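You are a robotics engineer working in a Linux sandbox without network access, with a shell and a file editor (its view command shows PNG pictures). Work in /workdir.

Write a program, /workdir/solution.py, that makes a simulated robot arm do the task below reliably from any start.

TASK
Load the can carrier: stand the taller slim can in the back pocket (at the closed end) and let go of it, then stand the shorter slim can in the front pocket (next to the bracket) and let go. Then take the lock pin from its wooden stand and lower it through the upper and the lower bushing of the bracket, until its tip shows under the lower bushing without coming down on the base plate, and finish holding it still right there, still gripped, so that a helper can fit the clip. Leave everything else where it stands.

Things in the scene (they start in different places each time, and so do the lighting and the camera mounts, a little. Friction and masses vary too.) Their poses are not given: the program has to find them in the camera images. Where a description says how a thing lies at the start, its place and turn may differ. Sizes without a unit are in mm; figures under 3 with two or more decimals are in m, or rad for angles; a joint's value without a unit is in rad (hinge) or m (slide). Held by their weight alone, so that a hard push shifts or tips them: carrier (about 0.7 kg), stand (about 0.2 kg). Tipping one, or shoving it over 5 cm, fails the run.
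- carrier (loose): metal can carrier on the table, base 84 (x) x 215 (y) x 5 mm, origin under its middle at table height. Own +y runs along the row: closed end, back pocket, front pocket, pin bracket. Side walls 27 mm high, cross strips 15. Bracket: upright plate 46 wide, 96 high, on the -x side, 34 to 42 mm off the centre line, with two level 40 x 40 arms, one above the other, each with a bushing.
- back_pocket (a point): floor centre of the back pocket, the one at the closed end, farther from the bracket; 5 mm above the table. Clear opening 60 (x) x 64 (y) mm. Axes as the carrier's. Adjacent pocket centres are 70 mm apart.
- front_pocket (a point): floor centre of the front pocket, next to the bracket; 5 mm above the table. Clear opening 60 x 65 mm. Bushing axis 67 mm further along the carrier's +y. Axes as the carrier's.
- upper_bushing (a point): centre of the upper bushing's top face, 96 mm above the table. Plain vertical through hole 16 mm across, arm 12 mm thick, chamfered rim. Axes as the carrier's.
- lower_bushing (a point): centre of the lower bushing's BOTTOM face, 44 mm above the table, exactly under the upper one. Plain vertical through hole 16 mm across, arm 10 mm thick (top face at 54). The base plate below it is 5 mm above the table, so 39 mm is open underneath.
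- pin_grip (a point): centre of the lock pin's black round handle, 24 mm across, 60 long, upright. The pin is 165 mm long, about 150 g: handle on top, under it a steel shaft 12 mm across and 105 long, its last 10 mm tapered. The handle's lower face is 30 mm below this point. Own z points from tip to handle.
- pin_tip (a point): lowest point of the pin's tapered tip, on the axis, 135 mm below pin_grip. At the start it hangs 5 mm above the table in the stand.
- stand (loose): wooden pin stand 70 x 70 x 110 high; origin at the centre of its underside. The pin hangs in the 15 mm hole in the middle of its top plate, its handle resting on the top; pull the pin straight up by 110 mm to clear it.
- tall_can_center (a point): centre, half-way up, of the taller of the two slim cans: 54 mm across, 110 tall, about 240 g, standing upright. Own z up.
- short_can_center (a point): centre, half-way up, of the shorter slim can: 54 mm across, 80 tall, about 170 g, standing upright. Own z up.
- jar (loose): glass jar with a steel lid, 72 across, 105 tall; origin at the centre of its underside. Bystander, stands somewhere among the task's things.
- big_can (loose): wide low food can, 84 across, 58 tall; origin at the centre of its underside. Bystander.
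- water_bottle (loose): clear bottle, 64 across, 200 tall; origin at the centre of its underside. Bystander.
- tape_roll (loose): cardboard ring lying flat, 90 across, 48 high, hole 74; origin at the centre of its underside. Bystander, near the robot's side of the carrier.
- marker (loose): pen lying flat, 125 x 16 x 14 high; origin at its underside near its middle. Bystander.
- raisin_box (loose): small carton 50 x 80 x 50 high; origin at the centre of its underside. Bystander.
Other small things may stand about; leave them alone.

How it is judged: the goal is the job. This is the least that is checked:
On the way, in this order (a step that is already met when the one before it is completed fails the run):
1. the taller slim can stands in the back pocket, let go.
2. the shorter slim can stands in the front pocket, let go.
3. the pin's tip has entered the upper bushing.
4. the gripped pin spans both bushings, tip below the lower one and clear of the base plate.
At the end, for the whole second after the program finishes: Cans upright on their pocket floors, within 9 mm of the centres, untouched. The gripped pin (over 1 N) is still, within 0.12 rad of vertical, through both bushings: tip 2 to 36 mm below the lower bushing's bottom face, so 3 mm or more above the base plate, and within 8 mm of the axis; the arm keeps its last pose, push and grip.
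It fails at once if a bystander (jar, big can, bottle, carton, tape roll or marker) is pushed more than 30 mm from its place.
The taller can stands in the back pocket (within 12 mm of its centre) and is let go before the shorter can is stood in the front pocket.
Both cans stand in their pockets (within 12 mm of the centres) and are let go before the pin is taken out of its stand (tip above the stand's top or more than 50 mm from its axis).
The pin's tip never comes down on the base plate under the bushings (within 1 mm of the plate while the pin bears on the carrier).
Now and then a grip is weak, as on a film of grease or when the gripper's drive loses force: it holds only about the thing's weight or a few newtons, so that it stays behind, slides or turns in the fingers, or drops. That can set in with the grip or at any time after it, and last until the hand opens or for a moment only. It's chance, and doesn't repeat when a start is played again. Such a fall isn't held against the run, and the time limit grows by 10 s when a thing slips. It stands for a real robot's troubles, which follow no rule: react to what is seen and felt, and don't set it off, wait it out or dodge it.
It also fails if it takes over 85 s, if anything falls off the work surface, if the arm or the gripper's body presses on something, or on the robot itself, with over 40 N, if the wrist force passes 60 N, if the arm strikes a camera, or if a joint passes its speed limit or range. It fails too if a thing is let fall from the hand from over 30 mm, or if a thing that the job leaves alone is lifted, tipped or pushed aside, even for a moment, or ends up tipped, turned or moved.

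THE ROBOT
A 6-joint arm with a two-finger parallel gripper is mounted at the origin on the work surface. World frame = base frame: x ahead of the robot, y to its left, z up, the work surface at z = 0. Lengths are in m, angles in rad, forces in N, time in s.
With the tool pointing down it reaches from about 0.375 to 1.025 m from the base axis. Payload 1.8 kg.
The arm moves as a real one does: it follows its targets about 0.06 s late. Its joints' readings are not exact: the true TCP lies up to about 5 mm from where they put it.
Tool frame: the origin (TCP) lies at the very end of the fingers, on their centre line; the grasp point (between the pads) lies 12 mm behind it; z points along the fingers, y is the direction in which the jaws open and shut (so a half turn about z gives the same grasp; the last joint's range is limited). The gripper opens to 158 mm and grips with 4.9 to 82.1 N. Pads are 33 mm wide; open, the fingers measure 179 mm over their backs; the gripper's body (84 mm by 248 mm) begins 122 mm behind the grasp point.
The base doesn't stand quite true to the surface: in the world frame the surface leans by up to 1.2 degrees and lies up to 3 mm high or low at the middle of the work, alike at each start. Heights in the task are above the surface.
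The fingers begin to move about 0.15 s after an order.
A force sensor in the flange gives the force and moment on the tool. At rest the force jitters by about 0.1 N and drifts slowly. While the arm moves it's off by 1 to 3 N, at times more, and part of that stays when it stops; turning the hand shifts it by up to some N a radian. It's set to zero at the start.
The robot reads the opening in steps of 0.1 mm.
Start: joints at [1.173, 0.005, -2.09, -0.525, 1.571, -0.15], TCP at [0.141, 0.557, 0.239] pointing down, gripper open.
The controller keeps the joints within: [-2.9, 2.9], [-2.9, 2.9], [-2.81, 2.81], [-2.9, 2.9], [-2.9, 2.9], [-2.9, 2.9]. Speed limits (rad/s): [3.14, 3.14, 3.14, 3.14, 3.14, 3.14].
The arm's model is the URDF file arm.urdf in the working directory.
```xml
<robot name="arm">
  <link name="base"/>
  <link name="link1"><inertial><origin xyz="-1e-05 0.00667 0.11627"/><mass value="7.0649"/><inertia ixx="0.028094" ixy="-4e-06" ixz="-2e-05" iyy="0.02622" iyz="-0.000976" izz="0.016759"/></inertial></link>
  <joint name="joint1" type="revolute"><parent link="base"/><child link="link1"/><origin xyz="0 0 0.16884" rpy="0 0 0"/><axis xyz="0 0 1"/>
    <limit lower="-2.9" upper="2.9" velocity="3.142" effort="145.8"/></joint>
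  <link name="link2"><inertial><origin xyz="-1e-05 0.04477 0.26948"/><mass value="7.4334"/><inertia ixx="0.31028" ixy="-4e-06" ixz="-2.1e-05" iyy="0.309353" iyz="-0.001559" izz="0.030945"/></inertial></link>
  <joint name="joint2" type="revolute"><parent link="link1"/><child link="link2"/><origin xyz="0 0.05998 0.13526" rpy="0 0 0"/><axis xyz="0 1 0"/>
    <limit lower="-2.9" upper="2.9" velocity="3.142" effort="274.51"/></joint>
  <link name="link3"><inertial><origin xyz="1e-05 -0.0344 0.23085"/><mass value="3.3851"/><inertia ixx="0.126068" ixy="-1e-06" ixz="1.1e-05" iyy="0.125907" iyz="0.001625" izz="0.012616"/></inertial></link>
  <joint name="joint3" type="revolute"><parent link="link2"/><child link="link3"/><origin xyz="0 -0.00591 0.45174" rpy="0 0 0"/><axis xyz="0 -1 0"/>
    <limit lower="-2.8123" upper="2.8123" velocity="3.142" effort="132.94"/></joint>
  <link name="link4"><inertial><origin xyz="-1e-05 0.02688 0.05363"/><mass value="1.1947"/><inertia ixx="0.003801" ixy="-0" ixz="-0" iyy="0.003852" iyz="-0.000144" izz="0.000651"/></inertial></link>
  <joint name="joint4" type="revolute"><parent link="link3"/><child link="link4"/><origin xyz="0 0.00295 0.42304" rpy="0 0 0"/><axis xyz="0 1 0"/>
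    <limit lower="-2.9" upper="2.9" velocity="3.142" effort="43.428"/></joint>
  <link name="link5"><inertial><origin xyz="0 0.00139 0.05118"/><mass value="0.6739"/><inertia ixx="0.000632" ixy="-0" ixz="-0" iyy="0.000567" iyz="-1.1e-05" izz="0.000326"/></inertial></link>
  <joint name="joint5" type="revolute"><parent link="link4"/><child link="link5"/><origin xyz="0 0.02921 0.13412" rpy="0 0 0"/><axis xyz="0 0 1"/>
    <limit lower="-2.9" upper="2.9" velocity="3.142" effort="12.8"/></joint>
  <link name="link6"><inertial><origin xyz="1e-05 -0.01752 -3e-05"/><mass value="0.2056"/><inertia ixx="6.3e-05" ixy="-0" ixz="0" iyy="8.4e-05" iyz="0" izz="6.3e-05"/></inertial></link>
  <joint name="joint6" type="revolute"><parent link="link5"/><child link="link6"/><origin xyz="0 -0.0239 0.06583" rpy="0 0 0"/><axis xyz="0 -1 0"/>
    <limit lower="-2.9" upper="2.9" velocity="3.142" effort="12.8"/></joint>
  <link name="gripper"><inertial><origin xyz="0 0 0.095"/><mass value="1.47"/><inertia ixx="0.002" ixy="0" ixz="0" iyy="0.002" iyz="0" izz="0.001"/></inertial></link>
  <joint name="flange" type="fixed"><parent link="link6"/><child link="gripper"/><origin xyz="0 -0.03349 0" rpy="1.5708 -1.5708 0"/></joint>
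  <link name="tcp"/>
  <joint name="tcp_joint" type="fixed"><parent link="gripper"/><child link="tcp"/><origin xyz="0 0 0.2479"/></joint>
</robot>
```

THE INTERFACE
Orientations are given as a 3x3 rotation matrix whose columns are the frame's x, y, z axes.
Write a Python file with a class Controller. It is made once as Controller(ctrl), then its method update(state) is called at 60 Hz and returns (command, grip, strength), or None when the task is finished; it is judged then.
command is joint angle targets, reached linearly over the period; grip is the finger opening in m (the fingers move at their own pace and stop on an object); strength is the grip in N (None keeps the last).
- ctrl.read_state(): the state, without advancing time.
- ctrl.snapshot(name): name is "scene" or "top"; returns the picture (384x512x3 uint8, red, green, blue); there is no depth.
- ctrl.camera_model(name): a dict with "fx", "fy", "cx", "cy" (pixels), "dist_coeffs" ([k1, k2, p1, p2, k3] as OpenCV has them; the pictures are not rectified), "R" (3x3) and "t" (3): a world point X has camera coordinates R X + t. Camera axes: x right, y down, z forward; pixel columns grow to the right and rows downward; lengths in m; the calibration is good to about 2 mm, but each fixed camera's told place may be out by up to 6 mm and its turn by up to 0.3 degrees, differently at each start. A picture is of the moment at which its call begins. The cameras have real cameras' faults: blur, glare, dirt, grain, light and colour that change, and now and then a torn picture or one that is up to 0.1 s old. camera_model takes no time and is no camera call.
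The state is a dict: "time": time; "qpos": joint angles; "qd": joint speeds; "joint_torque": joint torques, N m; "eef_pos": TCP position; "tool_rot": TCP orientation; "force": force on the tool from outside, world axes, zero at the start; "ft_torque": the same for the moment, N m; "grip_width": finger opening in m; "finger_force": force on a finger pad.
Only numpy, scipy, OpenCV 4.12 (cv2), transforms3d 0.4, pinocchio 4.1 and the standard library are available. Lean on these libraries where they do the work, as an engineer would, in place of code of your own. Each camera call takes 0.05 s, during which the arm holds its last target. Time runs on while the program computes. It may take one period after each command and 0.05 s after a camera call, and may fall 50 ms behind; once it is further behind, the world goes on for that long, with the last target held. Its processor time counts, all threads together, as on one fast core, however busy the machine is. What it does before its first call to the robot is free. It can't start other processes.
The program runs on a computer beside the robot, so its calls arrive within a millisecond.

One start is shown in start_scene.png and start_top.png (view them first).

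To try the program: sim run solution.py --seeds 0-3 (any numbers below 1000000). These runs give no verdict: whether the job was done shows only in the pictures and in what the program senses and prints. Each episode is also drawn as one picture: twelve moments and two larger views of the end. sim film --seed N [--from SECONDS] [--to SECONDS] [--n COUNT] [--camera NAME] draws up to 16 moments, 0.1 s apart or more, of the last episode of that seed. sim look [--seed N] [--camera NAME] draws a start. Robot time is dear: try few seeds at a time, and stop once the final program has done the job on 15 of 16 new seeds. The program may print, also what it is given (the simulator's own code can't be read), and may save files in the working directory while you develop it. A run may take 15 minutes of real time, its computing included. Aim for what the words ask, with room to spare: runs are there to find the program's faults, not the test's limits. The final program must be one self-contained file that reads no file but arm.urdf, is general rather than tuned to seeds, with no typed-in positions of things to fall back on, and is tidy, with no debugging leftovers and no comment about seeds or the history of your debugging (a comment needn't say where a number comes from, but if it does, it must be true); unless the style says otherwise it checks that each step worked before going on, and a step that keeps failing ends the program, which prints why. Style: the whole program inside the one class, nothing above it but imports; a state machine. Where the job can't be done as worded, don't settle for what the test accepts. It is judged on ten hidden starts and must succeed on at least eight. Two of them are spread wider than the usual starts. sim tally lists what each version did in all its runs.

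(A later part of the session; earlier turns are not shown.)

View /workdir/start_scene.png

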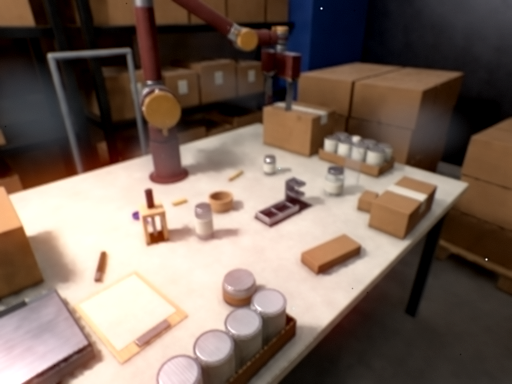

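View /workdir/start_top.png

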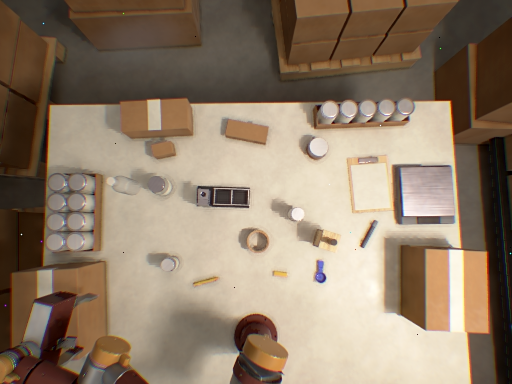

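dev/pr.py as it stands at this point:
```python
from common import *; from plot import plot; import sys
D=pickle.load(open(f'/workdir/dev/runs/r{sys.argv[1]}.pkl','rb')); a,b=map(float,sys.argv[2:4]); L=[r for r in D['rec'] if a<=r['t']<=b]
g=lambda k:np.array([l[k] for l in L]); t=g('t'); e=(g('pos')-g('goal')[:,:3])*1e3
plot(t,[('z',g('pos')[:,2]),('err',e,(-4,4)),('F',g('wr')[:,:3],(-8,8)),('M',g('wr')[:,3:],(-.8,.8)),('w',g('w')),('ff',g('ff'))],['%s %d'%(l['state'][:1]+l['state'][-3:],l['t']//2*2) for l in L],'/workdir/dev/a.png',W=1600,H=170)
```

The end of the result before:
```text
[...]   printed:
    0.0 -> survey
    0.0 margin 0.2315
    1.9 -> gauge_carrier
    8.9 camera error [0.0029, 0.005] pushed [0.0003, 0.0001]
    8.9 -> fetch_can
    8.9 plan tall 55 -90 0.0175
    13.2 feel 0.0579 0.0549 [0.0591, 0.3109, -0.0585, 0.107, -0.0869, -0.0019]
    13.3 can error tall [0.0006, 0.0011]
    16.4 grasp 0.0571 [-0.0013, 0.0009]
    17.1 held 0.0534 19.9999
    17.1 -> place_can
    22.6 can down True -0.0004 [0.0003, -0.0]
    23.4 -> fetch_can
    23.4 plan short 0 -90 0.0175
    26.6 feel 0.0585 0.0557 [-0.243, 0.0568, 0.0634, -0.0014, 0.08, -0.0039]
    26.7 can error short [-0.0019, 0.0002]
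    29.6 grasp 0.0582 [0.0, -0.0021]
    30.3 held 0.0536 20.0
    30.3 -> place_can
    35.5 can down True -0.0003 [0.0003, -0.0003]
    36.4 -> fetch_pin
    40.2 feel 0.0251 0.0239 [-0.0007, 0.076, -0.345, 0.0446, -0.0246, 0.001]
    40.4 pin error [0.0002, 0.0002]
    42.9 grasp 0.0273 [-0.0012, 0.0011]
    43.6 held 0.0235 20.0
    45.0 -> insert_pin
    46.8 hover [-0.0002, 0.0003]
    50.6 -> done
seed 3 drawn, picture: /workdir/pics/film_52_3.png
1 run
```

View /workdir/pics/film_52_3.png

```bash
cd /workdir/dev; python pr.py 3 5 52
```

View /workdir/dev/a.png

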